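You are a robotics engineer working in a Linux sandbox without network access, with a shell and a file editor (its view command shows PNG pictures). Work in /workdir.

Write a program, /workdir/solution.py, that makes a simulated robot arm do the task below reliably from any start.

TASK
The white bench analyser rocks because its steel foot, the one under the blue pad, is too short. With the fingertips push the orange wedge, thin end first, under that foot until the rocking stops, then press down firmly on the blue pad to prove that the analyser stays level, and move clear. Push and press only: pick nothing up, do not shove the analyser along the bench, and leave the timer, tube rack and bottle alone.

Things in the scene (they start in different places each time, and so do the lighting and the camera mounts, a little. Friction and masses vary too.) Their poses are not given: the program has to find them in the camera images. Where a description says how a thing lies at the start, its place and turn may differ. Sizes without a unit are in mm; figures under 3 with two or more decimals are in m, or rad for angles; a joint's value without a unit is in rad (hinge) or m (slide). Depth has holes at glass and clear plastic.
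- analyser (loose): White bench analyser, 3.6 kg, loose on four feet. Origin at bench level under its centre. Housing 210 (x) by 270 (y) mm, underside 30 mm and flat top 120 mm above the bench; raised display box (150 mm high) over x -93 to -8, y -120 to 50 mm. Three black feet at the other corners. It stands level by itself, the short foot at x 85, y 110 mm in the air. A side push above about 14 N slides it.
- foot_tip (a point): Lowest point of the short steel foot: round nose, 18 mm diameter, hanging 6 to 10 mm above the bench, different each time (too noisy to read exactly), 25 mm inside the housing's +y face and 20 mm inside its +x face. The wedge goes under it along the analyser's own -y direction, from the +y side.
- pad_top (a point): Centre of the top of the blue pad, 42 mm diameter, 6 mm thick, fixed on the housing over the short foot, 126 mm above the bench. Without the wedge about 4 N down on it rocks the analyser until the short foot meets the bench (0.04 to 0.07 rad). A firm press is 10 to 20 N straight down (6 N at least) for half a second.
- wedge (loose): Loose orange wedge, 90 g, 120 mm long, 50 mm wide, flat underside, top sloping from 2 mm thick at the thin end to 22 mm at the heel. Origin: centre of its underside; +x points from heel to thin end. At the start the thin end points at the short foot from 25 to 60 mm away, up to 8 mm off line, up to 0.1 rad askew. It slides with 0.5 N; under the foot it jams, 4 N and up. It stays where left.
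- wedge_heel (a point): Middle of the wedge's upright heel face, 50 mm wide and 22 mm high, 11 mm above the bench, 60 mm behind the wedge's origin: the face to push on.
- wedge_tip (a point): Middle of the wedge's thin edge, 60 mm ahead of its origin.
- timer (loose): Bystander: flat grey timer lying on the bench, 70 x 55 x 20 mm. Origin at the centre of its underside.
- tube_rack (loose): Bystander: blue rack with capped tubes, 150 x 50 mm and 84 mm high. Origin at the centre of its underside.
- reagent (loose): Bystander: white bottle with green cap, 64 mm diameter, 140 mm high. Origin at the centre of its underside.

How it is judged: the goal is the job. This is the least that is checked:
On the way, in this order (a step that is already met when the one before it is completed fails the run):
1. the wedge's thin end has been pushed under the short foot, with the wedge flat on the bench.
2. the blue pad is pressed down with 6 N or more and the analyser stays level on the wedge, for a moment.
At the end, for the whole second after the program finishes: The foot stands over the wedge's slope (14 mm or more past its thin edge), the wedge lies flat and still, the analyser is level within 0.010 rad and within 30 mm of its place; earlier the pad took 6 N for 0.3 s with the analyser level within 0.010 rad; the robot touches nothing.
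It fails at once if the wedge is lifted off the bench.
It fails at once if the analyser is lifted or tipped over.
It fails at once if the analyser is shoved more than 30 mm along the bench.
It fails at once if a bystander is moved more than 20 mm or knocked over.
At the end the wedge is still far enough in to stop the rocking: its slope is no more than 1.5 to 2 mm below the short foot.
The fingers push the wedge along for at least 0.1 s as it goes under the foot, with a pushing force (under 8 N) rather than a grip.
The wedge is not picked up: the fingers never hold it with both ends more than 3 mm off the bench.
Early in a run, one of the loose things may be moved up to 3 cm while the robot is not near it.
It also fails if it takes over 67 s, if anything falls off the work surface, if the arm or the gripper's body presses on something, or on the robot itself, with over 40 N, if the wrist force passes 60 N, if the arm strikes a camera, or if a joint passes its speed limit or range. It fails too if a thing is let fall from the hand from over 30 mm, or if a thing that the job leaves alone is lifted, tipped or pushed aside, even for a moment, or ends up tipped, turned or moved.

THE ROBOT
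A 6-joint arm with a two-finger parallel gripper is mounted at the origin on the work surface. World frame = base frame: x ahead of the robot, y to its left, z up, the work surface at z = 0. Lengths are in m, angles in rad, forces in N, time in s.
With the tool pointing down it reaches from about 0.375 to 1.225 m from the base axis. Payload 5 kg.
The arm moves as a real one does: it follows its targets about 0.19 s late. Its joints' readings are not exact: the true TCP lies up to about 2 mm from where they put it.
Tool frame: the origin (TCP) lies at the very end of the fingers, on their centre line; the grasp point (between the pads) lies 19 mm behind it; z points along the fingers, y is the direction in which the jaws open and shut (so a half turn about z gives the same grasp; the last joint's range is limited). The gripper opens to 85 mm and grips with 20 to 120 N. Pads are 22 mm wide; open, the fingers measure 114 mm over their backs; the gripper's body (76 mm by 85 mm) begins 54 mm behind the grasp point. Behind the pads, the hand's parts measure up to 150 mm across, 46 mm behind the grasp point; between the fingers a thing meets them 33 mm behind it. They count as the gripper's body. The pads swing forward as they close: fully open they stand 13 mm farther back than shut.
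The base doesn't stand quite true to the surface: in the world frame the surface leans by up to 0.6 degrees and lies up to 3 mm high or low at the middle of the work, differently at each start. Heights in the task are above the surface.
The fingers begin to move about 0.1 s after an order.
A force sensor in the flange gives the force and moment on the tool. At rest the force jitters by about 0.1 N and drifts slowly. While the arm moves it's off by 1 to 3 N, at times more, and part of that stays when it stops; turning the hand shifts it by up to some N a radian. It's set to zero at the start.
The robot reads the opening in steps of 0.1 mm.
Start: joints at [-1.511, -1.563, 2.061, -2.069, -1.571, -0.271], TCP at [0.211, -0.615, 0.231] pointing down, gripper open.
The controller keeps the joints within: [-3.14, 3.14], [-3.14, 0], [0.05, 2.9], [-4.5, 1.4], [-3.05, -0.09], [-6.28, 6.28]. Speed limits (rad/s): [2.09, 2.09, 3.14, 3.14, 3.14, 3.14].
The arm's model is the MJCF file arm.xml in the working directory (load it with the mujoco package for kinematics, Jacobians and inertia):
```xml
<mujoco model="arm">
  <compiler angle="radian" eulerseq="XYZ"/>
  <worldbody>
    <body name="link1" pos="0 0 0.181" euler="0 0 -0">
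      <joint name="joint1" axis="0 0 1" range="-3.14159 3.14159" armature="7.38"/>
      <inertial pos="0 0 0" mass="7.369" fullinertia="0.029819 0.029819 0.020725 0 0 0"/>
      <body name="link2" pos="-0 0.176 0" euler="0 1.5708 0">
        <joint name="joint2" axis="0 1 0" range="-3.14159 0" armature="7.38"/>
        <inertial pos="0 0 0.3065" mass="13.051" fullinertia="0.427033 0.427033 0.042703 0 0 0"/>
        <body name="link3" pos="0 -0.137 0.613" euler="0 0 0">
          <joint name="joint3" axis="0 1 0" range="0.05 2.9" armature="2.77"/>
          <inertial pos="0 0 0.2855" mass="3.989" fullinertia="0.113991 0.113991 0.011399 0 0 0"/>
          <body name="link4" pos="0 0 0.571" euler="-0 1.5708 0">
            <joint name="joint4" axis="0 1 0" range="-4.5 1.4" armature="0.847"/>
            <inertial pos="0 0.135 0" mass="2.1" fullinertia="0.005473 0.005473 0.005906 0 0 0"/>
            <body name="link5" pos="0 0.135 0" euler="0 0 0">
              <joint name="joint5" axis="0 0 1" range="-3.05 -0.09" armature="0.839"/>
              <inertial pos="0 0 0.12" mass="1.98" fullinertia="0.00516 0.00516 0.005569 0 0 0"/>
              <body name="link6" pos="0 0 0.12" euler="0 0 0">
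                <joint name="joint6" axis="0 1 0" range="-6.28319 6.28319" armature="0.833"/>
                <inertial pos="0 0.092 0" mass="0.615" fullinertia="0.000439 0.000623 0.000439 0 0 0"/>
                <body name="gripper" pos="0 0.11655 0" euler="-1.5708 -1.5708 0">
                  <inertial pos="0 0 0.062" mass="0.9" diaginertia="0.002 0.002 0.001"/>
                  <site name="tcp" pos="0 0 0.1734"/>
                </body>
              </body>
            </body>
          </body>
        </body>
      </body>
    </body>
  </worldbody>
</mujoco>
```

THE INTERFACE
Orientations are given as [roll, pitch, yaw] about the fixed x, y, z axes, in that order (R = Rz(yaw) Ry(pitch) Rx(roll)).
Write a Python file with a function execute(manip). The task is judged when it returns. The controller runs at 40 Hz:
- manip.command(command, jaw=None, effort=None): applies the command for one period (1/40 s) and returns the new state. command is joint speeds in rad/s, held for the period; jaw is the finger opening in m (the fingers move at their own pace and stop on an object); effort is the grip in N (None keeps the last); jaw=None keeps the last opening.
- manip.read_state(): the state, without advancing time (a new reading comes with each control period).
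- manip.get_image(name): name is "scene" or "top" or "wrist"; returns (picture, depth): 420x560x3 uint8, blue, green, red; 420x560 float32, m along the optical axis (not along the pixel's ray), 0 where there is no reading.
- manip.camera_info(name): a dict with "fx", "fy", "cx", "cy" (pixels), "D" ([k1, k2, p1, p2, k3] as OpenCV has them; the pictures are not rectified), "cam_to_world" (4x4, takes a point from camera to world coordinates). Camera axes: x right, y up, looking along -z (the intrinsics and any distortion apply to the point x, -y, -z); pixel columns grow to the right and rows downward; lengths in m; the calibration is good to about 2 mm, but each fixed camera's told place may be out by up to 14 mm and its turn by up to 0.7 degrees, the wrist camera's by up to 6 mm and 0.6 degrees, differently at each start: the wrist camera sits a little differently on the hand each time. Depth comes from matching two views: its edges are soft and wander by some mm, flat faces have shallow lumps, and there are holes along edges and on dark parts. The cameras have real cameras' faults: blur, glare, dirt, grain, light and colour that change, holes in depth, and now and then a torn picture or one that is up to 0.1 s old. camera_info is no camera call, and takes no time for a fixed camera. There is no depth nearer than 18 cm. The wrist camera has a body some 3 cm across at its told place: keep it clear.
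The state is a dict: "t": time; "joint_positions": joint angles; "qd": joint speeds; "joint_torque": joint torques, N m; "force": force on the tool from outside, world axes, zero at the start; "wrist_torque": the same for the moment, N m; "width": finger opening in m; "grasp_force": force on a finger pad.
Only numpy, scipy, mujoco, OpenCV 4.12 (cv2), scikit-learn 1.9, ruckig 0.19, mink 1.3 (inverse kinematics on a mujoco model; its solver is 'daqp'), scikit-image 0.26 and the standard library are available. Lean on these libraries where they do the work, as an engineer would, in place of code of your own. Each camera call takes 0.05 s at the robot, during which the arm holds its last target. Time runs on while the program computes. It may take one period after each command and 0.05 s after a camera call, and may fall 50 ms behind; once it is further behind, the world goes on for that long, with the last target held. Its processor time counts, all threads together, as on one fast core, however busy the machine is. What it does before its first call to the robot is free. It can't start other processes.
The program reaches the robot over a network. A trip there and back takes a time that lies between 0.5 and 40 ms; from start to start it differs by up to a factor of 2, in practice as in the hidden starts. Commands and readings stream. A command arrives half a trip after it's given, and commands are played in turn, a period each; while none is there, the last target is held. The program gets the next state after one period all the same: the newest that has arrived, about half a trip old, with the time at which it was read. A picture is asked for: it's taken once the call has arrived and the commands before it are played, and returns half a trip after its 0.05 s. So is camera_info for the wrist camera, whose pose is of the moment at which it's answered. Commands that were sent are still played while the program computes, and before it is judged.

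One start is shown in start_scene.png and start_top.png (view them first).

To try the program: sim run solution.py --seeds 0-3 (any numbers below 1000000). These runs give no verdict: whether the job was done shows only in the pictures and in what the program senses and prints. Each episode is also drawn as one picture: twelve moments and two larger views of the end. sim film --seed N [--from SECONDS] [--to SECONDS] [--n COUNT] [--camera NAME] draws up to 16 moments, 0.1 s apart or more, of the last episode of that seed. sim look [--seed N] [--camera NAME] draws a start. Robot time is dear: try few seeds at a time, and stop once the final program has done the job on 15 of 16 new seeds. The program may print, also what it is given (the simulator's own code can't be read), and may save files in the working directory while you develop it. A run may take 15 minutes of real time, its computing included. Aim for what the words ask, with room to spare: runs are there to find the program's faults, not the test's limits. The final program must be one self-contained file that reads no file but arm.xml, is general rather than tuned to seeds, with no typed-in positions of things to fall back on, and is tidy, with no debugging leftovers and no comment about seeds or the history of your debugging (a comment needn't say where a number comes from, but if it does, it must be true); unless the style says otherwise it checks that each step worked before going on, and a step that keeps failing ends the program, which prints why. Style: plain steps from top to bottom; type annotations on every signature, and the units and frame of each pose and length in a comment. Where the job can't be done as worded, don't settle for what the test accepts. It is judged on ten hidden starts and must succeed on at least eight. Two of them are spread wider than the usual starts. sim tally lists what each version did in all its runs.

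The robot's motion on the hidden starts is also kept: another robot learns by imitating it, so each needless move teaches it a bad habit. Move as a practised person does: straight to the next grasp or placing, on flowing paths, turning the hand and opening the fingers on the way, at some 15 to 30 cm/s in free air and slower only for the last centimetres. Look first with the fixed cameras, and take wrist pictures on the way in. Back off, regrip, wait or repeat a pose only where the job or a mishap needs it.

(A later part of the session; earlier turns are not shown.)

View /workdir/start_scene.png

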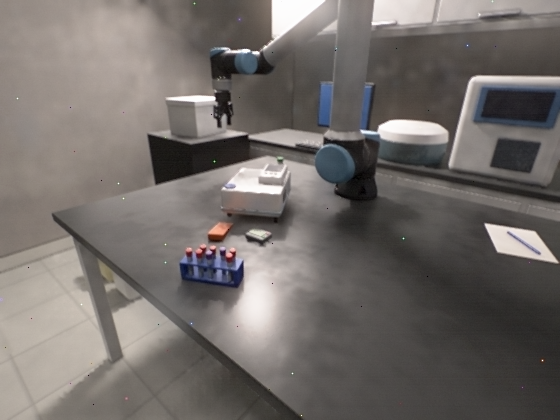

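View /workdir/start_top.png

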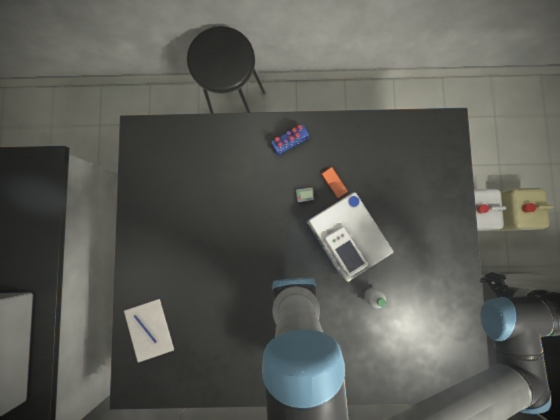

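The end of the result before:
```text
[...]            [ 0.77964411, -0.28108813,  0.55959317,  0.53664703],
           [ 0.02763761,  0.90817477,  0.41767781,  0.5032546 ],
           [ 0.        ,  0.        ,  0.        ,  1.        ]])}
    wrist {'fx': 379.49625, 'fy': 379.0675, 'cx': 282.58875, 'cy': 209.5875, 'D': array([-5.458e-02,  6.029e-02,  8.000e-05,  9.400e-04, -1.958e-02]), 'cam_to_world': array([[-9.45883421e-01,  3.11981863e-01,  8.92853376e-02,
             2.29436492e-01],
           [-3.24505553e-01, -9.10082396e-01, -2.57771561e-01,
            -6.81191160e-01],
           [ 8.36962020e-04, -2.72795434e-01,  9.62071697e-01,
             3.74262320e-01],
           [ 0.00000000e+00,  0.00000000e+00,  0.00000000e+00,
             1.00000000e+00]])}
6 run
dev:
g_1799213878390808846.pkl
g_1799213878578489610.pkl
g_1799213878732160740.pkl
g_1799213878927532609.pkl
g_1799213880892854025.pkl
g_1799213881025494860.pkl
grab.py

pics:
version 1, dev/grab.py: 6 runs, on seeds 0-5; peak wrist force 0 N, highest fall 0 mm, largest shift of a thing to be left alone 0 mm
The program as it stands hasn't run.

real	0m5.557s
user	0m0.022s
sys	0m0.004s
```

```bash
cd /workdir; cat > dev/v.py <<'E'
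import pickle,glob,cv2,numpy as np
fs=sorted(glob.glob('dev/g_*.pkl'))
T=[];D=[];S=[]
for f in fs:
    d=pickle.load(open(f,'rb'))
    (im,de),ci=d['top']
    T.append(im)
    v,u=np.mgrid[:420,:560]
    P=np.stack([(u-ci['cx'])/ci['fx']*de,-(v-ci['cy'])/ci['fy']*de,-de],-1)@ci['cam_to_world'][:3,:3].T+ci['cam_to_world'][:3,3]
    h=cv2.applyColorMap(np.clip((P[...,2]+.03)/.2*255,0,255).astype(np.uint8),cv2.COLORMAP_JET);h[de==0]=0
    D.append(h); S.append(d['scene'][0][0])
g=lambda L:np.vstack([np.hstack(L[:3]),np.hstack(L[3:6])])
cv2.imwrite('dev/t.png',g(T));cv2.imwrite('dev/d.png',g(D));cv2.imwrite('dev/s.png',g(S))
cv2.imwrite('dev/w.png',d['wrist'][0][0])
E
python3 dev/v.py
```

View /workdir/dev/t.png

View /workdir/dev/d.png

View /workdir/dev/s.png

View /workdir/dev/w.png

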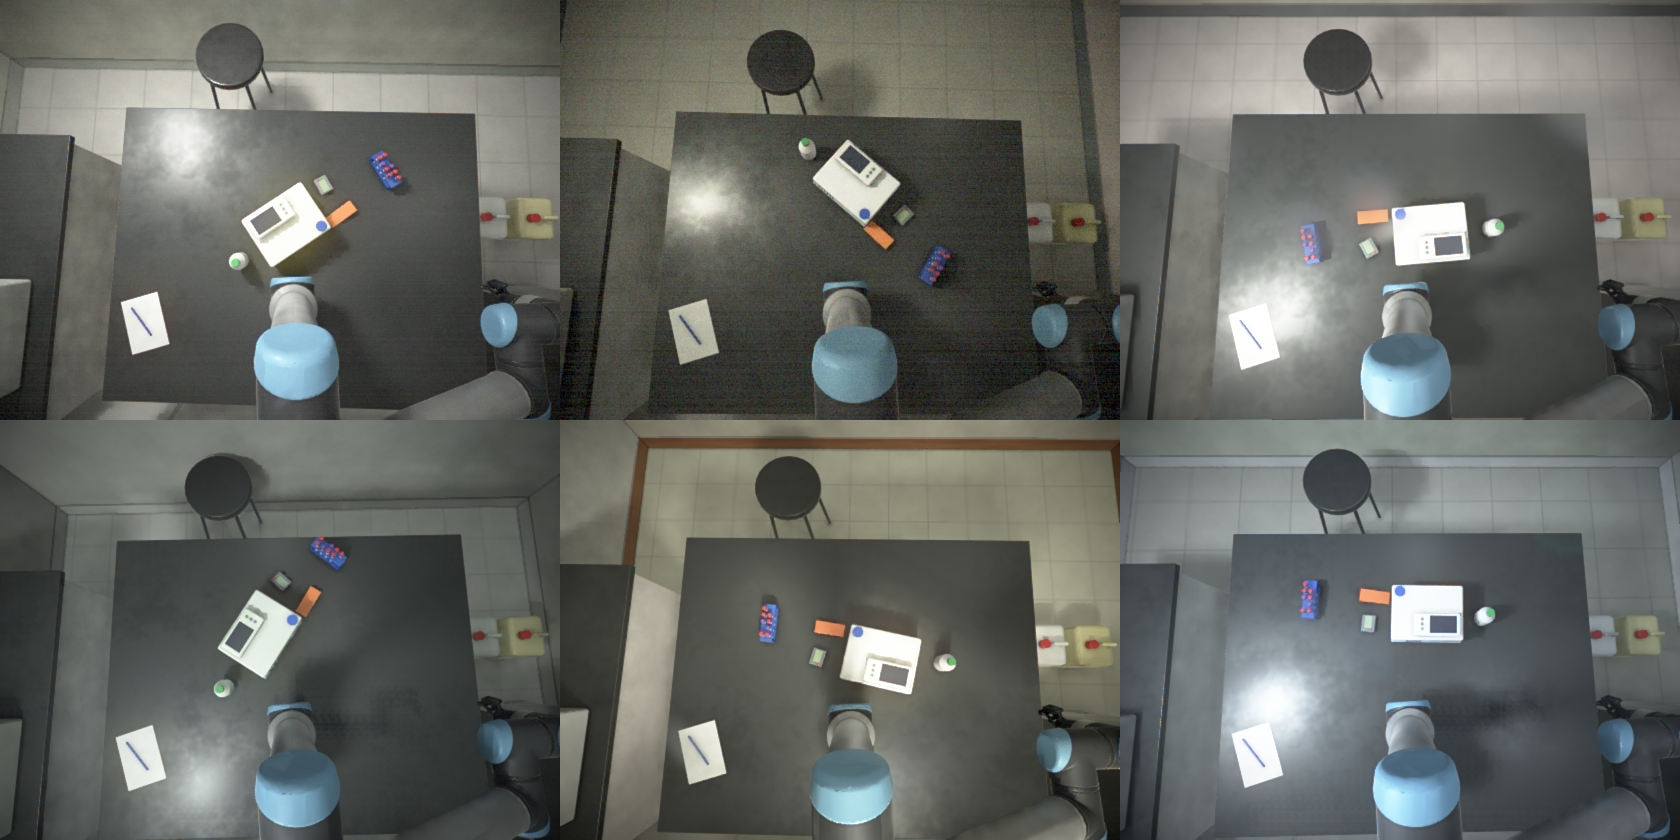

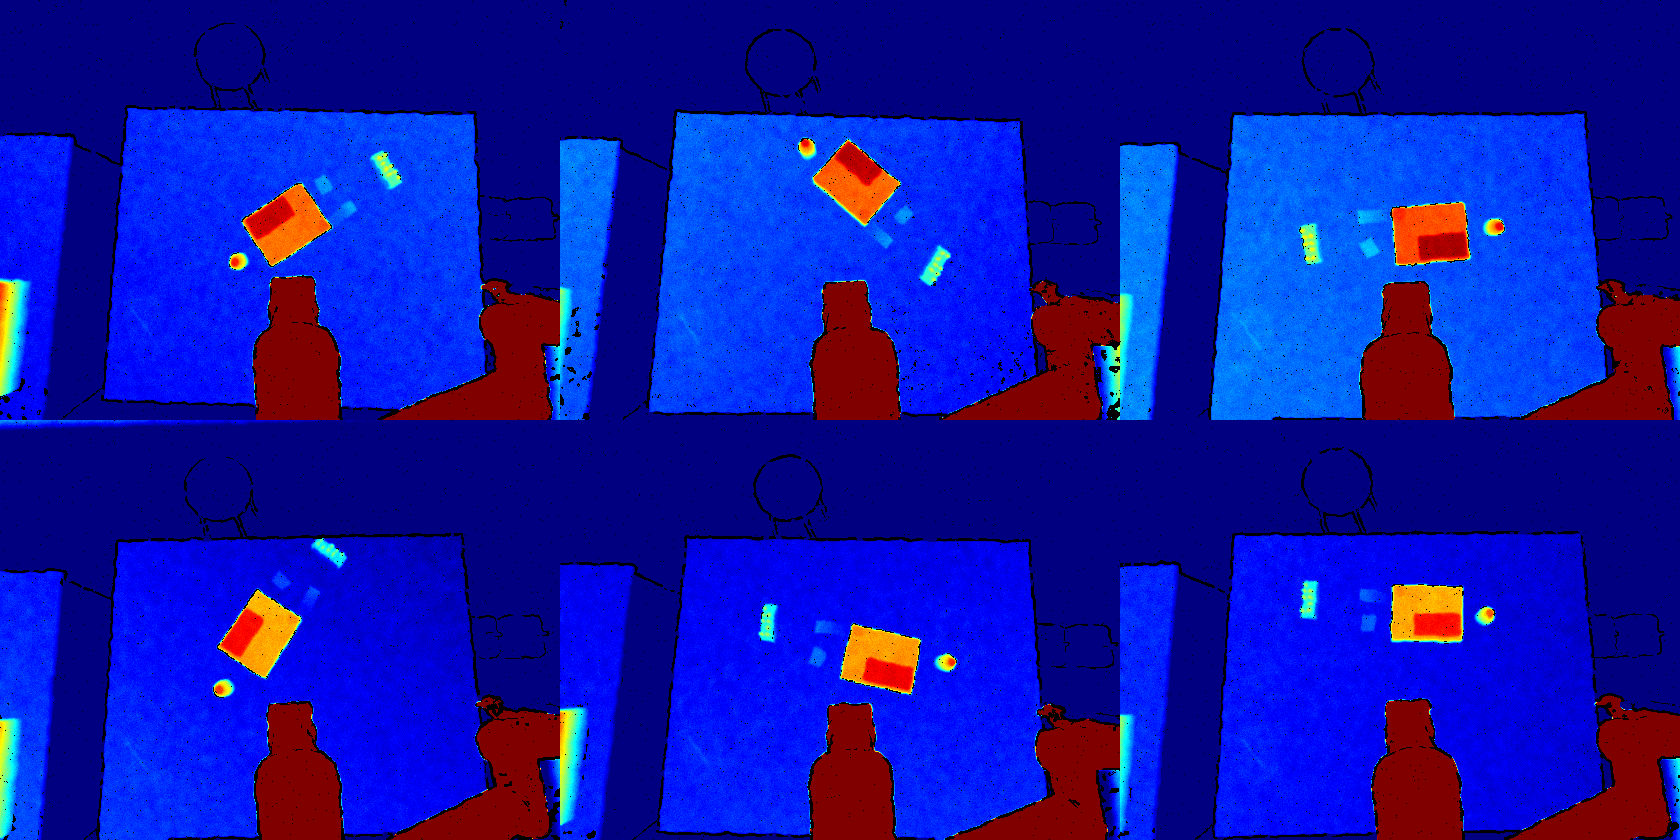

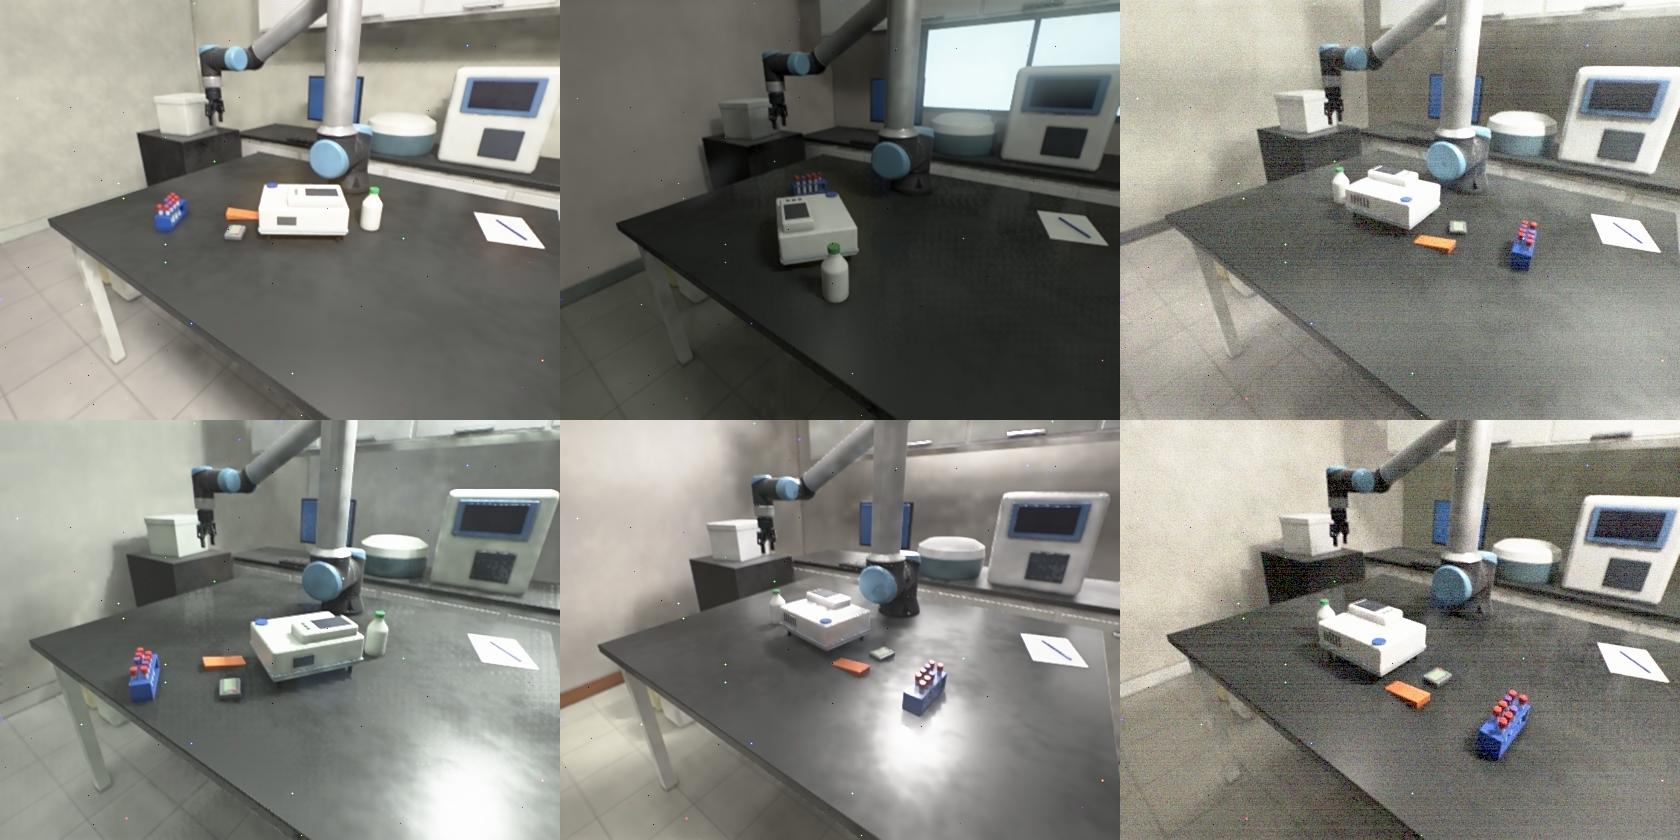

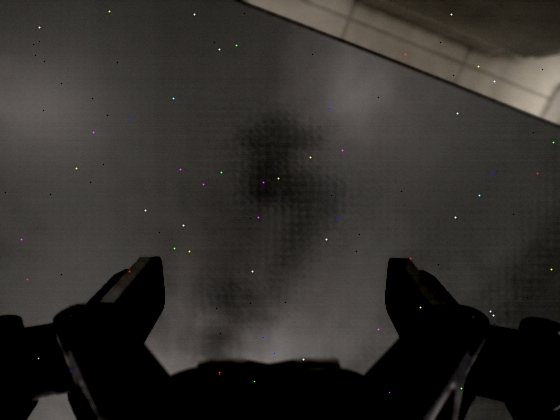

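```bash
cd /workdir; cat > dev/head.py <<'E'
"""Stop the analyser rocking: push the wedge under its short foot, then prove it on the pad.

Lengths are in m, angles in rad, forces in N and times in s. Positions are in the world (base)
frame unless a comment says otherwise; a "height" is measured up from the bench.
"""
from dataclasses import dataclass
from typing import Any, Callable

import cv2
import mujoco
import numpy as np
from ruckig import InputParameter, Ruckig, Trajectory
from scipy.optimize import least_squares
from scipy.spatial.transform import Rotation

cv2.setNumThreads(1)

PERIOD = 1 / 40  # s, one command
CAMERA_CALL = 0.05  # s, from the taking of a picture to its sending
UP = np.array([0.0, 0.0, 1.0])  # world frame

# The things.
PAD_HEIGHT = 0.126  # m above the bench
PAD_DIAMETER = 0.042  # m
HOUSING_HEIGHT = 0.120  # m above the bench
WEDGE_LENGTH = 0.120  # m
# m, wedge corners in the heel frame: origin under the middle of the heel, x to the thin end, z up
WEDGE_CORNERS = np.array([[x, y, z] for x, top in ((0.0, 0.022), (WEDGE_LENGTH, 0.002))
                          for y in (-0.025, 0.025) for z in (0.0, top)])


class StepFailed(Exception):
    """A step did not work; the message says why."""


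def wrap(angle: float) -> float:
    """The same angle (rad) within -pi..pi."""
    return (angle + np.pi) % (2 * np.pi) - np.pi


def ahead(yaw: float) -> np.ndarray:
    """Level unit vector (world frame) along the heading yaw (rad)."""
    return np.array([np.cos(yaw), np.sin(yaw), 0.0])


def left(yaw: float) -> np.ndarray:
    """Level unit vector (world frame) to the left of the heading yaw (rad)."""
    return ahead(yaw + np.pi / 2)


# ---------------------------------------------------------------------------------- seeing


@dataclass
class Place:
    """A point (m, world frame) with a heading (rad about world z)."""
    point: np.ndarray
    yaw: float


class Camera:
    """A camera's lens model and the ray (camera frame, unit depth) through each pixel."""

    def __init__(self, info: dict[str, Any]) -> None:
        self.matrix = np.array([[info["fx"], 0, info["cx"]], [0, info["fy"], info["cy"]], [0, 0, 1]])
        self.distortion = np.asarray(info["D"], float)
        x, y = cv2.initUndistortRectifyMap(self.matrix, None, None, np.eye(3), (1, 1), cv2.CV_32FC1)
        pixels = np.dstack(np.meshgrid(np.arange(560.0), np.arange(420.0))).reshape(-1, 1, 2)
        flat = cv2.undistortPoints(pixels, self.matrix, self.distortion).reshape(420, 560, 2)
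        self.rays = np.dstack([flat[..., 0], -flat[..., 1], -np.ones((420, 560))]).astype(np.float32)


class View:
    """One picture, placed in the world by pose (4x4, camera to world, m)."""

    def __init__(self, camera: Camera, pose: np.ndarray, picture: np.ndarray, depth: np.ndarray) -> None:
        self.camera, self.pose, self.depth = camera, pose, depth
        self.eye = pose[:3, 3]  # m, world frame
        self.rays = cv2.transform(camera.rays, pose[:3, :3])  # world frame
        self.hsv = cv2.cvtColor(cv2.medianBlur(picture, 3), cv2.COLOR_BGR2HSV)

    def points(self, where: Any) -> np.ndarray:
        """The measured points (m, world frame) at the given pixels."""
        return self.eye + self.rays[where] * self.depth[where][..., None]

    def at_level(self, where: Any, z: float) -> np.ndarray:
        """Where the given pixels' rays meet the level z (all m, world frame)."""
        rays = self.rays[where]
        return self.eye + rays * ((z - self.eye[2]) / rays[:, 2:])


def find_bench(view: View) -> np.ndarray:
    """The bench as the plane z = (x, y, 1) . plane (m, world frame)."""
    grid = np.s_[::6, ::6]
    points = view.points(grid)[view.depth[grid] > 0]
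    points = points[np.abs(points[:, 2]) < 0.04]
    if len(points) < 200:
        raise StepFailed("the bench is not in view")
    rows = np.c_[points[:, :2], np.ones(len(points))]
    plane = np.array([0.0, 0.0, np.median(points[:, 2])])
    for band in (0.012, 0.008, 0.005, 0.004):  # m
        near = np.abs(points[:, 2] - rows @ plane) < band
        plane = np.linalg.lstsq(rows[near], points[near, 2], rcond=None)[0]
    return plane


def bench_z(plane: np.ndarray, point: np.ndarray) -> Any:
    """The bench's z under a point or points (m, world frame)."""
    return point[..., :2] @ plane[:2] + plane[2]


def blobs(mask: np.ndarray, least: int) -> list[tuple[np.ndarray, np.ndarray]]:
    """Rows and columns of each connected patch of at least `least` pixels, largest first."""
    _, labels, stats, _ = cv2.connectedComponentsWithStats(mask)
    found = []
    for label in 1 + np.argsort(-stats[1:, cv2.CC_STAT_AREA])[:12]:
        x, y, w, h, area = stats[label]
        if area >= least:
            rows, columns = np.nonzero(labels[y:y + h, x:x + w] == label)
            found.append((rows + y, columns + x))
    return found


def find_pad(view: View, plane: np.ndarray) -> np.ndarray:
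    """Centre of the pad's top (m, world frame): a whole blue disc of the right size and height."""
    for rows, columns in blobs(cv2.inRange(view.hsv, (100, 90, 50), (130, 255, 255)), 30):
        measured = view.depth[rows, columns] > 0
        if measured.sum() < 10:
            continue
        middle = np.median(view.points((rows[measured], columns[measured])), axis=0)
        if abs(middle[2] - bench_z(plane, middle) - PAD_HEIGHT) > 0.015:
            continue
        disc = view.at_level((rows, columns), middle[2])
        diameters = 4 * np.sqrt(np.linalg.eigvalsh(np.cov(disc[:, :2].T)))
        if np.all(np.abs(diameters - PAD_DIAMETER) < 0.009):
            return disc.mean(axis=0)
    raise StepFailed("the blue pad is not in view")


def find_push_yaw(view: View, pad: np.ndarray) -> float:
    """Heading (rad, world frame) of the analyser's -y, from the housing's corner at the pad (m)."""
    z = view.eye[2] + view.rays[..., 2] * view.depth  # m, world frame
    top_z = pad[2] - PAD_HEIGHT + HOUSING_HEIGHT
    high = ((view.depth > 0) & (z > top_z - 0.015) & (z < top_z + 0.045)).astype(np.uint8)
    high = cv2.morphologyEx(high, cv2.MORPH_OPEN, np.ones((3, 3), np.uint8))
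    for outline in sorted(cv2.findContours(high, cv2.RETR_EXTERNAL, cv2.CHAIN_APPROX_NONE)[0], key=len, reverse=True):
        edge = view.points((outline[:, 0, 1], outline[:, 0, 0]))[:, :2] - pad[:2]  # m from the pad
        if len(edge) < 100 or np.linalg.norm(edge, axis=1).min() > 0.035:
            continue
        # The housing ends 25 mm behind the pad and 20 mm to its left: the heading that leaves
        # least of the outline beyond those two faces is the right one.
        yaws = np.radians(np.arange(-180, 180, 2.0))
        behind = -edge @ np.array([np.cos(yaws), np.sin(yaws)]) - 0.025
        beside = edge @ np.array([-np.sin(yaws), np.cos(yaws)]) - 0.020
        guess = yaws[np.argmin(np.maximum(np.maximum(behind, beside), 0).mean(axis=0))]

        def off_faces(fit: np.ndarray) -> np.ndarray:
            return np.maximum(-edge @ ahead(fit[0])[:2] - fit[1], edge @ left(fit[0])[:2] - fit[2])

        start = np.array([guess, 0.025, 0.020])
        edge = edge[off_faces(start) > -0.012]
        if len(edge) >= 50:
            return float(least_squares(off_faces, start, loss="cauchy", f_scale=0.002, max_nfev=15).x[0])
    raise StepFailed("the analyser's housing is not in view")


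def find_wedge(view: View, plane: np.ndarray, push_yaw: float) -> Place:
    """The wedge's heel frame, from its orange outline; its thin end may be hidden."""
    mask = cv2.inRange(view.hsv, (3, 110, 70), (24, 255, 255))
    for rows, columns in blobs(mask, 100):
        z = float(bench_z(plane, view.at_level((rows, columns), 0.0).mean(axis=0)))
        face = view.at_level((rows[::3], columns[::3]), z + 0.015)
        _, size, angle = cv2.minAreaRect(face[:, :2].astype(np.float32))
        if 0.035 < min(size) < 0.075 and max(size) < 0.145:
            break
    else:
        raise StepFailed("the wedge is not in view")
    yaw = push_yaw + wrap(4 * (np.radians(angle) - push_yaw)) / 4
    middle = face.mean(axis=0)
    heel = middle + ahead(yaw) * np.min((face - middle) @ ahead(yaw))

    # Move the outline out to where the orange fades by half, then lay the model's outline on it.
    patch = np.zeros_like(mask)
    patch[rows, columns] = 1
    outline = max(cv2.findContours(patch, cv2.RETR_EXTERNAL, cv2.CHAIN_APPROX_NONE)[0], key=len)[:, 0]
    outline = outline[::1 + len(outline) // 150]
    edge = view.at_level((outline[:, 1], outline[:, 0]), z)[:, :2]  # m, the outline cast on the bench

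    def outside(fit: np.ndarray) -> np.ndarray:
        corners = [fit[0], fit[1], z] + WEDGE_CORNERS @ np.array([ahead(fit[2]), left(fit[2]), UP])
        cast = view.eye + (corners - view.eye) * ((z - view.eye[2]) / (corners[:, 2:] - view.eye[2]))
        hull = cast[cv2.convexHull(cast[:, :2].astype(np.float32), returnPoints=False)[:, 0], :2]
        sides = np.roll(hull, -1, axis=0) - hull
        normals = np.c_[sides[:, 1], -sides[:, 0]] / np.linalg.norm(sides, axis=1, keepdims=True)
        return np.max(edge @ normals.T - np.sum(hull * normals, axis=1), axis=1) - fit[3]

    start = np.array([heel[0], heel[1], yaw, 0.0])
    edge = edge[(edge - heel[:2]) @ ahead(yaw)[:2] < 0.9 * np.max((edge - heel[:2]) @ ahead(yaw)[:2])]
    fit = least_squares(outside, start, loss="cauchy", f_scale=0.001, x_scale=[1, 1, 20, 1], max_nfev=15)
    if np.median(np.abs(fit.fun)) > 0.002 or abs(fit.x[3]) > 0.005:
        raise StepFailed("the orange outline does not fit the wedge")
    return Place(np.array([fit.x[0], fit.x[1], z]), float(fit.x[2]))
E
cat > dev/t1.py <<'E'
import sys,pickle,glob,time; sys.path.insert(0,'dev')
from head import *
np.set_printoptions(precision=4,suppress=True)
for f in sorted(glob.glob('dev/g_*.pkl')):
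    d=pickle.load(open(f,'rb'))
    (im,de),ci=d['top']; cam=Camera(ci)
    t=time.time();v=View(cam,ci['cam_to_world'],im,de); pl=find_bench(v); pad=find_pad(v,pl);t1=time.time(); y=find_push_yaw(v,pad);t2=time.time(); w=find_wedge(v,pl,y);t3=time.time()
    r=pad-w.point
    print(pl,pad,round(np.degrees(y),1),'wedge along',round(r@ahead(y)-.12,4),'lat',round(r@left(y),4),'aim',round(r@left(w.yaw),4),round(w.yaw-y,3),np.array([t1-t,t2-t1,t3-t2]))
m=mujoco.MjModel.from_xml_path('arm.xml');dd=mujoco.MjData(m);dd.qpos[:]=d['s']['joint_positions'];mujoco.mj_kinematics(m,dd)
T=np.eye(4);T[:3,:3]=dd.site_xmat[0].reshape(3,3);T[:3,3]=dd.site_xpos[0];print(T,np.linalg.inv(T)@d['wrist'][1]['cam_to_world'])
E
python3 dev/t1.py
```

```text
Traceback (most recent call last):
  File "/workdir/dev/t1.py", line 7, in <module>
    t=time.time();v=View(cam,ci['cam_to_world'],im,de); pl=find_bench(v); pad=find_pad(v,pl);t1=time.time(); y=find_push_yaw(v,pad);t2=time.time(); w=find_wedge(v,pl,y);t3=time.time()
                                                                              ~~~~~~~~^^^^^^
  File "/workdir/dev/head.py", line 137, in find_pad
    raise StepFailed("the blue pad is not in view")
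head.StepFailed: the blue pad is not in view
```

```bash
cd /workdir; cat > dev/t2.py <<'E'
import sys,pickle,glob,time; sys.path.insert(0,'dev')
from head import *
np.set_printoptions(precision=4,suppress=True)
L=[]
for f in sorted(glob.glob('dev/g_*.pkl')):
    d=pickle.load(open(f,'rb'))
    (im,de),ci=d['top']; cam=Camera(ci)
    v=View(cam,ci['cam_to_world'],im,de); pl=find_bench(v);print(pl)
    for r,c in blobs(cv2.inRange(v.hsv, (100, 90, 50), (130, 255, 255)), 20):
        m=np.median(v.points((r,c)),axis=0); disc=v.at_level((r,c),m[2])
        print(len(r),m,m[2]-bench_z(pl,m),4*np.sqrt(np.linalg.eigvalsh(np.cov(disc[:, :2].T))),np.median(v.hsv[r,c],axis=0))
    r,c=blobs(cv2.inRange(v.hsv, (3, 110, 70), (24, 255, 255)),50)[0];print('or',np.median(v.hsv[r,c],axis=0))
E
python3 dev/t2.py
```

```text
[ 0.007  -0.0046  0.0007]
450 [ 0.6782 -0.3529  0.052 ] 0.04491371686222524 [0.0749 0.1886] [112. 124. 153.]
330 [ 0.2012 -0.4461  0.5375] 0.5333828599447036 [0.0414 0.075 ] [101.  91. 158.]
62 [ 0.4463 -0.0972  0.1287] 0.12438729752955902 [0.0324 0.0339] [113. 108. 212.]
40 [ 0.0337 -0.5211  0.5765] 0.5731641439743771 [0.0102 0.0248] [101.  93.  83.]
or [ 13. 130. 247.]
[0.006  0.0097 0.0028]
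407 [ 0.3351 -0.324   0.0462] 0.04456453005572588 [0.0729 0.1886] [113. 122. 108.]
67 [ 0.517  -0.0506  0.1305] 0.1251364327235155 [0.0346 0.0354] [112. 131. 156.]
or [ 12. 157. 205.]
[-0.0038  0.0076  0.0132]
193 [ 0.1917 -0.4348  0.5481] 0.5388846124441401 [0.0339 0.0421] [101.  90.  93.]
38 [0.5155 0.0386 0.137 ] 0.12541104001115605 [0.0224 0.0291] [112. 103. 238.]
or [ 13. 112. 248.]
[-0.0117  0.01   -0.0031]
3369 [0.2212 0.0068 0.8299] 0.8355307831864662 [0.082  0.1004] [101.  93. 119.]
1040 [ 0.2025 -0.431   0.5311] 0.5408281314027343 [0.0738 0.0921] [101.   97.  106.5]
475 [ 0.8382 -0.138   0.03  ] 0.044233193454760025 [0.0823 0.1848] [112. 129. 137.]
104 [ 0.0176 -0.4875  0.5533] 0.5614783203676409 [0.0144 0.0487] [101.  94.  97.]
78 [0.5531 0.0146 0.1161] 0.12554873463114477 [0.0358 0.0401] [111.  138.5 201. ]
52 [ 0.25   -0.0071  0.2359] 0.24195002975631016 [0.0168 0.0468] [101.  93. 110.]
47 [0.2014 0.0669 0.8208] 0.8255813120476733 [0.005 0.023] [101.  90. 218.]
24 [ 0.2165 -0.5573  0.5552] 0.5663804216300404 [0.0042 0.0368] [102.  104.   90.5]
23 [0.2369 0.0402 0.7553] 0.7607497476032087 [0.0047 0.0159] [101.  92. 100.]
or [ 11. 140. 158.]
[-0.0103 -0.0007  0.0001]
326 [0.5472 0.3348 0.0416] 0.04740071304422468 [0.0671 0.1899] [111. 119. 178.]
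67 [ 0.5121 -0.0096  0.1199] 0.1250497155553046 [0.0335 0.0365] [111. 117. 200.]
or [ 14. 136.  95.]
[-0.0015  0.009  -0.0072]
4122 [0.2315 0.0011 0.8261] 0.833669573528691 [0.0828 0.1088] [103. 101. 158.]
1204 [ 0.2054 -0.4409  0.5375] 0.5489759019383089 [0.0799 0.0934] [103. 104. 110.]
461 [0.648  0.3852 0.0434] 0.048106455421599935 [0.0743 0.1876] [113. 113. 169.]
183 [ 0.0233 -0.4879  0.5587] 0.5702963079745699 [0.0193 0.0649] [103. 102. 104.]
146 [ 0.259  -0.0079  0.2424] 0.2500286927600332 [0.025  0.0838] [103.   97.5 163. ]
82 [0.6618 0.0368 0.1177] 0.12550775868394715 [0.037 0.042] [112. 130. 229.]
or [ 11. 129. 244.]
```

```bash
cd /workdir; python3 - <<'E'
s=open('dev/head.py').read()
a=s.index('def blobs(');b=s.index('def find_push_yaw')
s=s[:a]+'''def patches(view: View, hues: tuple[int, int], least: int) -> Iterator[tuple[np.ndarray, np.ndarray]]:
    """Rows and columns of each patch of the given hues with `least` pixels or more, largest first.

    A patch is cut where its colour has faded to a share of its own strength, whatever the light.
    """
    mask = cv2.inRange(view.hsv, (hues[0], 45, 30), (hues[1], 255, 255))
    strength = cv2.multiply(view.hsv[..., 1], view.hsv[..., 2], scale=1 / 255)
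    mask[strength < 25] = 0
    _, labels, stats, _ = cv2.connectedComponentsWithStats(mask)
    for label in 1 + np.argsort(-stats[1:, cv2.CC_STAT_AREA])[:25]:
        x, y, w, h, area = stats[label]
        if area < least:
            return
        box = np.s_[y:y + h, x:x + w]
        patch = labels[box] == label
        rows, columns = np.nonzero(patch & (strength[box] > 0.45 * np.percentile(strength[box][patch], 80)))
        yield rows + y, columns + x


def middle_of(view: View, patch: tuple[np.ndarray, np.ndarray]) -> np.ndarray:
    """Median measured point (m, world frame) of a patch; NaN where it has next to no depth."""
    points = view.points(patch)[view.depth[patch] > 0]
    return np.median(points, axis=0) if len(points) >= 10 else np.full(3, np.nan)


def find_pad(view: View, plane: np.ndarray) -> np.ndarray:
    """Centre of the pad's top (m, world frame): a whole blue disc of the right size and height."""
    for patch in patches(view, (100, 130), 30):
        middle = middle_of(view, patch)
        if abs(middle[2] - bench_z(plane, middle) - PAD_HEIGHT) < 0.015:
            disc = view.at_level(patch, middle[2])
            diameters = 4 * np.sqrt(np.linalg.eigvalsh(np.cov(disc[:, :2].T)))
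            if np.all(np.abs(diameters - PAD_DIAMETER) < 0.009):
                return disc.mean(axis=0)
    raise StepFailed("the blue pad is not in view")


'''+s[b:]
s=s.replace('Any, Callable','Any, Callable, Iterator')
s=s.replace('''def find_wedge(view: View, plane: np.ndarray, push_yaw: float)''','''def find_wedge(view: View, plane: np.ndarray, foot: Place)''')
s=s.replace('''    mask = cv2.inRange(view.hsv, (3, 110, 70), (24, 255, 255))
    for rows, columns in blobs(mask, 100):
        z = float(bench_z(plane, view.at_level((rows, columns), 0.0).mean(axis=0)))
''','''    for rows, columns in patches(view, (2, 26), 100):
        z = float(bench_z(plane, view.at_level((rows, columns), 0.0).mean(axis=0)))
''')
s=s.replace('''        if 0.035 < min(size) < 0.075 and max(size) < 0.145:''','''        if 0.035 < min(size) < 0.075 and max(size) < 0.145 and np.linalg.norm(face.mean(axis=0) - foot.point) < 0.25:''')
s=s.replace("push_yaw + wrap(4 * (np.radians(angle) - push_yaw)) / 4","foot.yaw + wrap(4 * (np.radians(angle) - foot.yaw)) / 4").replace("np.zeros_like(mask)","np.zeros(view.depth.shape, np.uint8)")
s=s.replace('''        x, y = cv2.initUndistortRectifyMap(self.matrix, None, None, np.eye(3), (1, 1), cv2.CV_32FC1)\n''','')
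open('dev/head.py','w').write(s)
E
sed -i 's/find_wedge(v,pl,y)/find_wedge(v,pl,Place(pad-.126*UP,y))/' dev/t1.py; python3 dev/t1.py
```

```text
[ 0.007  -0.0046  0.0007] [ 0.4473 -0.0969  0.1285] 124.2 wedge along 0.047 lat -0.0008 aim -0.0086 0.047 [0.0059 0.0061 0.0061]
[0.006  0.0097 0.0028] [ 0.5182 -0.0503  0.1305] 49.7 wedge along 0.0369 lat -0.0114 aim -0.0072 -0.027 [0.0038 0.0024 0.0048]
[-0.0038  0.0076  0.0132] [0.514  0.0363 0.1371] -86.0 wedge along 0.0522 lat -0.01 aim -0.0145 0.026 [0.0042 0.003  0.0067]
[-0.0117  0.01   -0.0031] [0.5542 0.0152 0.1159] 146.5 wedge along 0.0592 lat -0.0039 aim -0.0069 0.017 [0.0039 0.0027 0.0043]
[-0.0103 -0.0007  0.0001] [ 0.5133 -0.0079  0.1193] -102.3 wedge along 0.0583 lat 0.0003 aim -0.0141 0.081 [0.0032 0.0022 0.0054]
[-0.0015  0.009  -0.0072] [0.6638 0.0385 0.1171] -92.4 wedge along 0.0469 lat -0.0083 aim 0.0063 -0.088 [0.0043 0.003  0.0052]
[[ 0.3248 -0.9458  0.0001  0.2111]
 [-0.9458 -0.3248 -0.0002 -0.6148]
 [ 0.0002  0.     -1.      0.2314]
 [ 0.      0.      0.      1.    ]] [[-0.0003  0.962   0.273   0.0688]
 [ 1.      0.0005 -0.0007  0.0043]
 [-0.0008  0.273  -0.962  -0.1429]
 [ 0.      0.      0.      1.    ]]
```

```bash
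cd /workdir; cat > dev/arm.py <<'E'


# ---------------------------------------------------------------------------------- moving
# A hand pose is [x, y, z, yaw, lean]: the TCP (m, world frame), the heading (rad about world z)
# of the hand's camera side, and how far (rad) the fingers point forward of straight down.


def hand_pose(point: np.ndarray, yaw: float, lean: float) -> np.ndarray:
    """The hand pose with the TCP at point (m, world frame); yaw and lean in rad."""
    return np.r_[point, yaw, lean]


@dataclass
class Stroke:
    """One smooth change of the hand pose. Strokes add up, so overlapping ones round the corner."""
    change: np.ndarray  # hand pose at the end less that at the start
    bow: np.ndarray  # how far the middle lies off the straight line, as a change of hand pose
    timing: Trajectory  # progress from 0 to 1
    clock: float = 0.0  # s since it began

    def so_far(self) -> np.ndarray:
        """The change of hand pose made by now."""
        share = self.timing.at_time(min(self.clock, self.timing.duration))[0][0]
        return share * self.change + 4 * share * (1 - share) * self.bow


class Arm:
    """Streams hand poses to the robot as joint speeds, and reads its sensors."""

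    def __init__(self, manip: Any) -> None:
        self.model = mujoco.MjModel.from_xml_path("arm.xml")
        self.data = mujoco.MjData(self.model)
        self.manip = manip
        wrist = manip.camera_info("wrist")
        self.state = manip.read_state()
        self.joints = np.array(self.state["joint_positions"])  # rad, the controller's target
        tool = self.tool_frame(self.joints)
        self.camera = Camera(wrist)
        self.mount = np.linalg.inv(tool) @ wrist["cam_to_world"]  # camera to tool frame, m
        self.rest = hand_pose(tool[:3, 3], np.arctan2(tool[1, 0], tool[0, 0]), 0.0)  # without strokes
        self.strokes: list[Stroke] = []
        self.jaw: float | None = None  # m, the opening ordered
        self.forces: deque[np.ndarray] = deque(maxlen=80)  # N, world frame, newest last

    def tool_frame(self, joints: np.ndarray) -> np.ndarray:
        """Tool to world (4x4, m) at the given joint angles (rad)."""
        self.data.qpos[:] = joints
        mujoco.mj_kinematics(self.model, self.data)
        frame = np.eye(4)
        frame[:3, :3], frame[:3, 3] = self.data.site_xmat[0].reshape(3, 3), self.data.site_xpos[0]
        return frame

    def tcp(self) -> np.ndarray:
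        """The measured TCP (m, world frame)."""
        return self.tool_frame(self.state["joint_positions"])[:3, 3]

    def solve(self, pose: np.ndarray) -> np.ndarray:
        """Joint angles (rad) for a hand pose close to the present target."""
        wanted = Rotation.from_euler("xyz", [np.pi, -pose[4], pose[3]]).as_matrix()
        joints, jacobian = self.joints.copy(), np.zeros((6, 6))
        for _ in range(2):
            frame = self.tool_frame(joints)
            error = np.r_[pose[:3] - frame[:3, 3], Rotation.from_matrix(wanted @ frame[:3, :3].T).as_rotvec()]
            mujoco.mj_comPos(self.model, self.data)
            mujoco.mj_jacSite(self.model, self.data, jacobian[:3], jacobian[3:], 0)
            joints += np.linalg.solve(jacobian.T @ jacobian + 1e-6 * np.eye(6), jacobian.T @ error)
        return joints

    def goal(self) -> np.ndarray:
        """The hand pose at which all present strokes end."""
        return self.rest + sum(stroke.change for stroke in self.strokes)

    def head_for(self, pose: np.ndarray, speed: float, bow: np.ndarray | None = None) -> None:
        """Add a stroke on to the hand pose, at up to speed (m/s), bowed by bow (m, world frame)."""
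        change = pose - self.goal()
        bow = np.zeros(3) if bow is None else bow
        length = np.hypot(np.linalg.norm(change[:3]), 2.5 * np.linalg.norm(bow))  # m
        turn = np.abs(change[3:]).max()  # rad
        order, timing = InputParameter(1), Trajectory(1)
        order.target_position = [1.0]
        order.max_velocity = [1 / max(length / speed, turn / TURN_SPEED, 0.1)]
        order.max_acceleration = [1 / max(length / ACCELERATION, turn / TURN_ACCELERATION, 0.01)]
        order.max_jerk = [order.max_acceleration[0] / 0.15]
        Ruckig(1).calculate(order, timing)
        self.strokes.append(Stroke(change, np.r_[bow, 0.0, 0.0], timing))

    def step(self, change: Any = 0.0) -> None:
        """Play one period: advance the strokes and add a small change of hand pose of its own."""
        for stroke in self.strokes:
            stroke.clock += PERIOD
        self.rest = self.rest + change + sum(s.change for s in self.strokes if s.clock >= s.timing.duration)
        self.strokes = [s for s in self.strokes if s.clock < s.timing.duration]
        speeds = (self.solve(self.rest + sum(s.so_far() for s in self.strokes)) - self.joints) / PERIOD
        speeds /= max(1.0, np.max(np.abs(speeds) / JOINT_SPEEDS))
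        self.joints += speeds * PERIOD
        self.state = self.manip.command(speeds, jaw=self.jaw)
        self.forces.append(np.array(self.state["force"]))

    def play(self, until_left: float = 0.0) -> None:
        """Play the strokes until they have until_left (s) to go."""
        while any(s.timing.duration - s.clock > until_left for s in self.strokes):
            self.step()

    def hold(self, seconds: float) -> None:
        """Play on for a time (s)."""
        for _ in range(round(seconds / PERIOD)):
            self.step()

    def force(self, periods: int) -> np.ndarray:
        """Mean force on the tool (N, world frame) over the last periods."""
        return np.mean(list(self.forces)[-periods:], axis=0)

    def look(self) -> View:
        """Take a wrist picture."""
        picture, depth = self.manip.get_image("wrist")
        state = self.manip.read_state()
        joints = state["joint_positions"] - CAMERA_CALL * state["qd"]
        return View(self.camera, self.tool_frame(joints) @ self.mount, picture, depth)
E
cat > dev/log.py <<'E'


import pickle as _p, time as _t
class _M:
    def __init__(s,m): s.m=m; s.log=[]; s.pics=[]; s.marks=[]
    def command(s,c,jaw=None,effort=None):
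        r=s.m.command(c,jaw=jaw,effort=effort); s.log.append((np.array(c),r)); return r
    def read_state(s): return s.m.read_state()
    def camera_info(s,n): return s.m.camera_info(n)
    def get_image(s,n):
        r=s.m.get_image(n); s.pics.append([n,r,s.m.read_state(),s.m.camera_info(n) if n!='wrist' else None]); return r
_ex=execute
_V=View.__init__
_views=[]
def _vi(self,camera,pose,picture,depth):
    _V(self,camera,pose,picture,depth); _views.append((camera.matrix,camera.distortion,pose,picture,depth))
View.__init__=_vi
def execute(manip):
    m=_M(manip); name='dev/logs/%d.pkl'%_t.time_ns()
    np.set_printoptions(precision=4,suppress=True,linewidth=150)
    try: _ex(m)
    finally:
        print(name); _p.dump(dict(log=m.log,pics=m.pics,views=_views),open(name,'wb'))
E
mkdir -p dev/logs
python3 - <<'E'
s=open('dev/head.py').read()
s=s.replace("from dataclasses","from collections import deque\nfrom dataclasses")
s=s.replace("# The things.","""JOINT_SPEEDS = np.array([1.6, 1.6, 2.4, 2.4, 2.4, 2.4])  # rad/s, kept well under the limits
ACCELERATION = 0.7  # m/s^2, of the TCP
TURN_SPEED, TURN_ACCELERATION = 1.3, 3.0  # rad/s and rad/s^2, of the hand

# The things.""")
open('dev/head.py','w').write(s)
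E
cat > dev/exp.py <<'E'


def execute(manip):
    arm=Arm(manip)
    info=manip.camera_info('top'); top=Camera(info)
    v=View(top,info['cam_to_world'],*manip.get_image('top'))
    pl=find_bench(v); pad=find_pad(v,pl); yaw=find_push_yaw(v,pad); w=find_wedge(v,pl,Place(pad-PAD_HEIGHT*UP,yaw))
    def rep(tag,pl,pad,yaw,w):
        r=pad-w.point
        print(tag,arm.state['t'],'benchz %.4f'%w.point[2],pl,pad,'yaw %.3f along %.4f lat %.4f aim %.4f dyaw %.3f'%(yaw,r@ahead(yaw)-.12,r@left(yaw),r@left(w.yaw),wrap(w.yaw-yaw)),w.point)
    rep('top',pl,pad,yaw,w)
    p=w.point-0.01*ahead(w.yaw); p[2]=0.24
    g=arm.goal(); turn=np.arctan2(p[1],p[0])-np.arctan2(g[1],g[0])
    y=g[3]+turn+wrap(w.yaw-g[3]-turn)
    mid=(g[:3]+p)/2*[1,1,0]; bow=mid/np.linalg.norm(mid)*max(0,0.47-np.linalg.norm(mid))
    arm.head_for(hand_pose(p,y,0.42),0.30,bow)
    arm.play(0.0); arm.hold(.1)
    v=arm.look()
    pl=find_bench(v); pad=find_pad(v,pl); yaw=find_push_yaw(v,pad); w=find_wedge(v,pl,Place(pad-PAD_HEIGHT*UP,yaw))
    rep('wr',pl,pad,yaw,w)
    y+=wrap(w.yaw-y)
    arm.jaw=0.022
    arm.head_for(hand_pose(w.point-0.028*ahead(y)+0.012*UP,y,0.17),0.2)
    arm.play(0.45)
    v=arm.look()
    try:
        w2=find_wedge(v,find_bench(v),Place(pad-PAD_HEIGHT*UP,yaw)); rep('wr2',pl,pad,yaw,w2)
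    except StepFailed as e: print(e)
    arm.play(); 
    foot=pad-PAD_HEIGHT*UP
    sp=0; f=ahead(y); base=None
    for i in range(400):
        depth=0.131-(foot-arm.goal()[:3])@f
        want=np.clip(np.sqrt(max(0,2*.1*(0.016-depth))),0.012,0.06)
        sp=min(want,sp+.2*PERIOD)
        arm.step(np.r_[f*sp*PERIOD,0,0])
        if depth>0.018 and base is None: base=arm.force(6)
        if base is not None and -(arm.force(2)-base)@f>4: break
        if depth>0.065: break
    print('depth',depth,arm.state['t'])
    arm.hold(.6)
    arm.look()
    g=arm.goal()
    arm.head_for(g-np.r_[f*.015,0,0],.1); arm.play(.15)
    g=arm.goal(); g[2]=pad[2]+.035
    arm.head_for(g,.25); arm.play(0.2); 
    v=arm.look()
    try: print('pad',find_pad(v,find_bench(v)))
    except StepFailed as e: print(e)
    arm.jaw=0
    arm.head_for(hand_pose(pad+.035*UP,y,0),.2); arm.play(.25)
    arm.head_for(hand_pose(pad+.008*UP,y,0),.1); arm.play(); arm.hold(.2)
    base=arm.force(4)
    for i in range(200):
        arm.step(np.r_[0,0,-0.006*PERIOD,0,0])
        if (arm.force(1)-base)[2]>7: break
    print('pad z',arm.tcp()-pad,arm.state['t'])
    arm.hold(.8)
    arm.head_for(arm.goal()+[0,0,.08,0,0],.2); arm.play(); arm.hold(.2)
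E
cat dev/head.py dev/arm.py dev/exp.py dev/log.py > dev/run.py; sim run dev/run.py --seeds 0-2; ls pics
```

```text
seed 0: stopped at 3.78 s: the program stopped with an error, or used up its computing time (3.78 s)
  peaks (forces smoothed over 0.04 s; joint_speed as a share of its limit): {'wrist_N': 1.11, 'joint_speed': 0.39}
  printed:
    Traceback (most recent call last):
      File "/workdir/dev/run.py", line 412, in execute
        try: _ex(m)
             ~~~^^^
      File "/workdir/dev/run.py", line 351, in execute
        pl=find_bench(v); pad=find_pad(v,pl); yaw=find_push_yaw(v,pad); w=find_wedge(v,pl,Place(pad-PAD_HEIGHT*UP,yaw))
                              ~~~~~~~~^^^^^^
      File "/workdir/dev/run.py", line 150, in find_pad
        raise StepFailed("the blue pad is not in view")
    program.StepFailed: the blue pad is not in view
    top 0.0 benchz 0.0124 [-0.0038  0.0076  0.0132] [0.514  0.0363 0.1371] yaw -1.500 along 0.0522 lat -0.0100 aim -0.0145 dyaw 0.026 [0.5118 0.2088 0.0124]
    dev/logs/1799214109138306069.pkl
seed 1: ran (17.22 s)
  peaks (forces smoothed over 0.04 s; joint_speed as a share of its limit): {'wrist_N': 30.86, 'joint_speed': 0.32}
  printed:
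    top 0.0 benchz -0.0113 [-0.0118  0.0099 -0.003 ] [0.5545 0.0148 0.1154] yaw 2.566 along 0.0586 lat -0.0053 aim -0.0064 dyaw 0.007 [ 0.7015 -0.0868 -0.0113]
    wr 3.6833 benchz -0.0003 [-0.0052 -0.0019  0.003 ] [ 0.5677 -0.0125  0.1258] yaw 2.560 along 0.0553 lat -0.0048 aim -0.0072 dyaw 0.013 [ 0.7116 -0.1128 -0.0003]
    wr2 4.8833 benchz -0.0019 [-0.0052 -0.0019  0.003 ] [ 0.5677 -0.0125  0.1258] yaw 2.560 along 0.0553 lat -0.0052 aim -0.0070 dyaw 0.011 [ 0.7114 -0.1131 -0.0019]
    depth 0.03906796967851288 9.1667
    the blue pad is not in view
    pad z [ 0.0001 -0.0001  0.0005] 14.0667
    dev/logs/1799214109138313789.pkl
seed 2: ran (15.75 s, 0.06 s of it while the program computed)
  peaks (forces smoothed over 0.04 s; joint_speed as a share of its limit): {'wrist_N': 38.81, 'joint_speed': 0.36}
  printed:
    top 0.0 benchz 0.0045 [0.0058 0.0095 0.003 ] [ 0.5176 -0.0505  0.1303] yaw 0.888 along 0.0358 lat -0.0140 aim -0.0063 dyaw -0.050 [ 0.4085 -0.1625  0.0045]
    wr 2.4167 benchz -0.0026 [ 0.0063  0.0064 -0.0045] [ 0.5055 -0.0599  0.1239] yaw 0.863 along 0.0349 lat -0.0133 aim -0.0076 dyaw -0.037 [ 0.3947 -0.169  -0.0026]
    wr2 3.6417 benchz -0.0024 [ 0.0063  0.0064 -0.0045] [ 0.5055 -0.0599  0.1239] yaw 0.863 along 0.0355 lat -0.0134 aim -0.0075 dyaw -0.038 [ 0.3942 -0.1694 -0.0024]
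    depth 0.04275963192130379 7.8917
    the blue pad is not in view
    pad z [ 0.0001 -0.      0.0017] 12.6
    dev/logs/1799214109140298970.pkl
seed 0 drawn, picture: /workdir/pics/film_9_0.png
seed 1 drawn, picture: /workdir/pics/film_9_1.png
seed 2 drawn, picture: /workdir/pics/film_9_2.png
3 run
film_9_0.png
film_9_1.png
film_9_2.png
```

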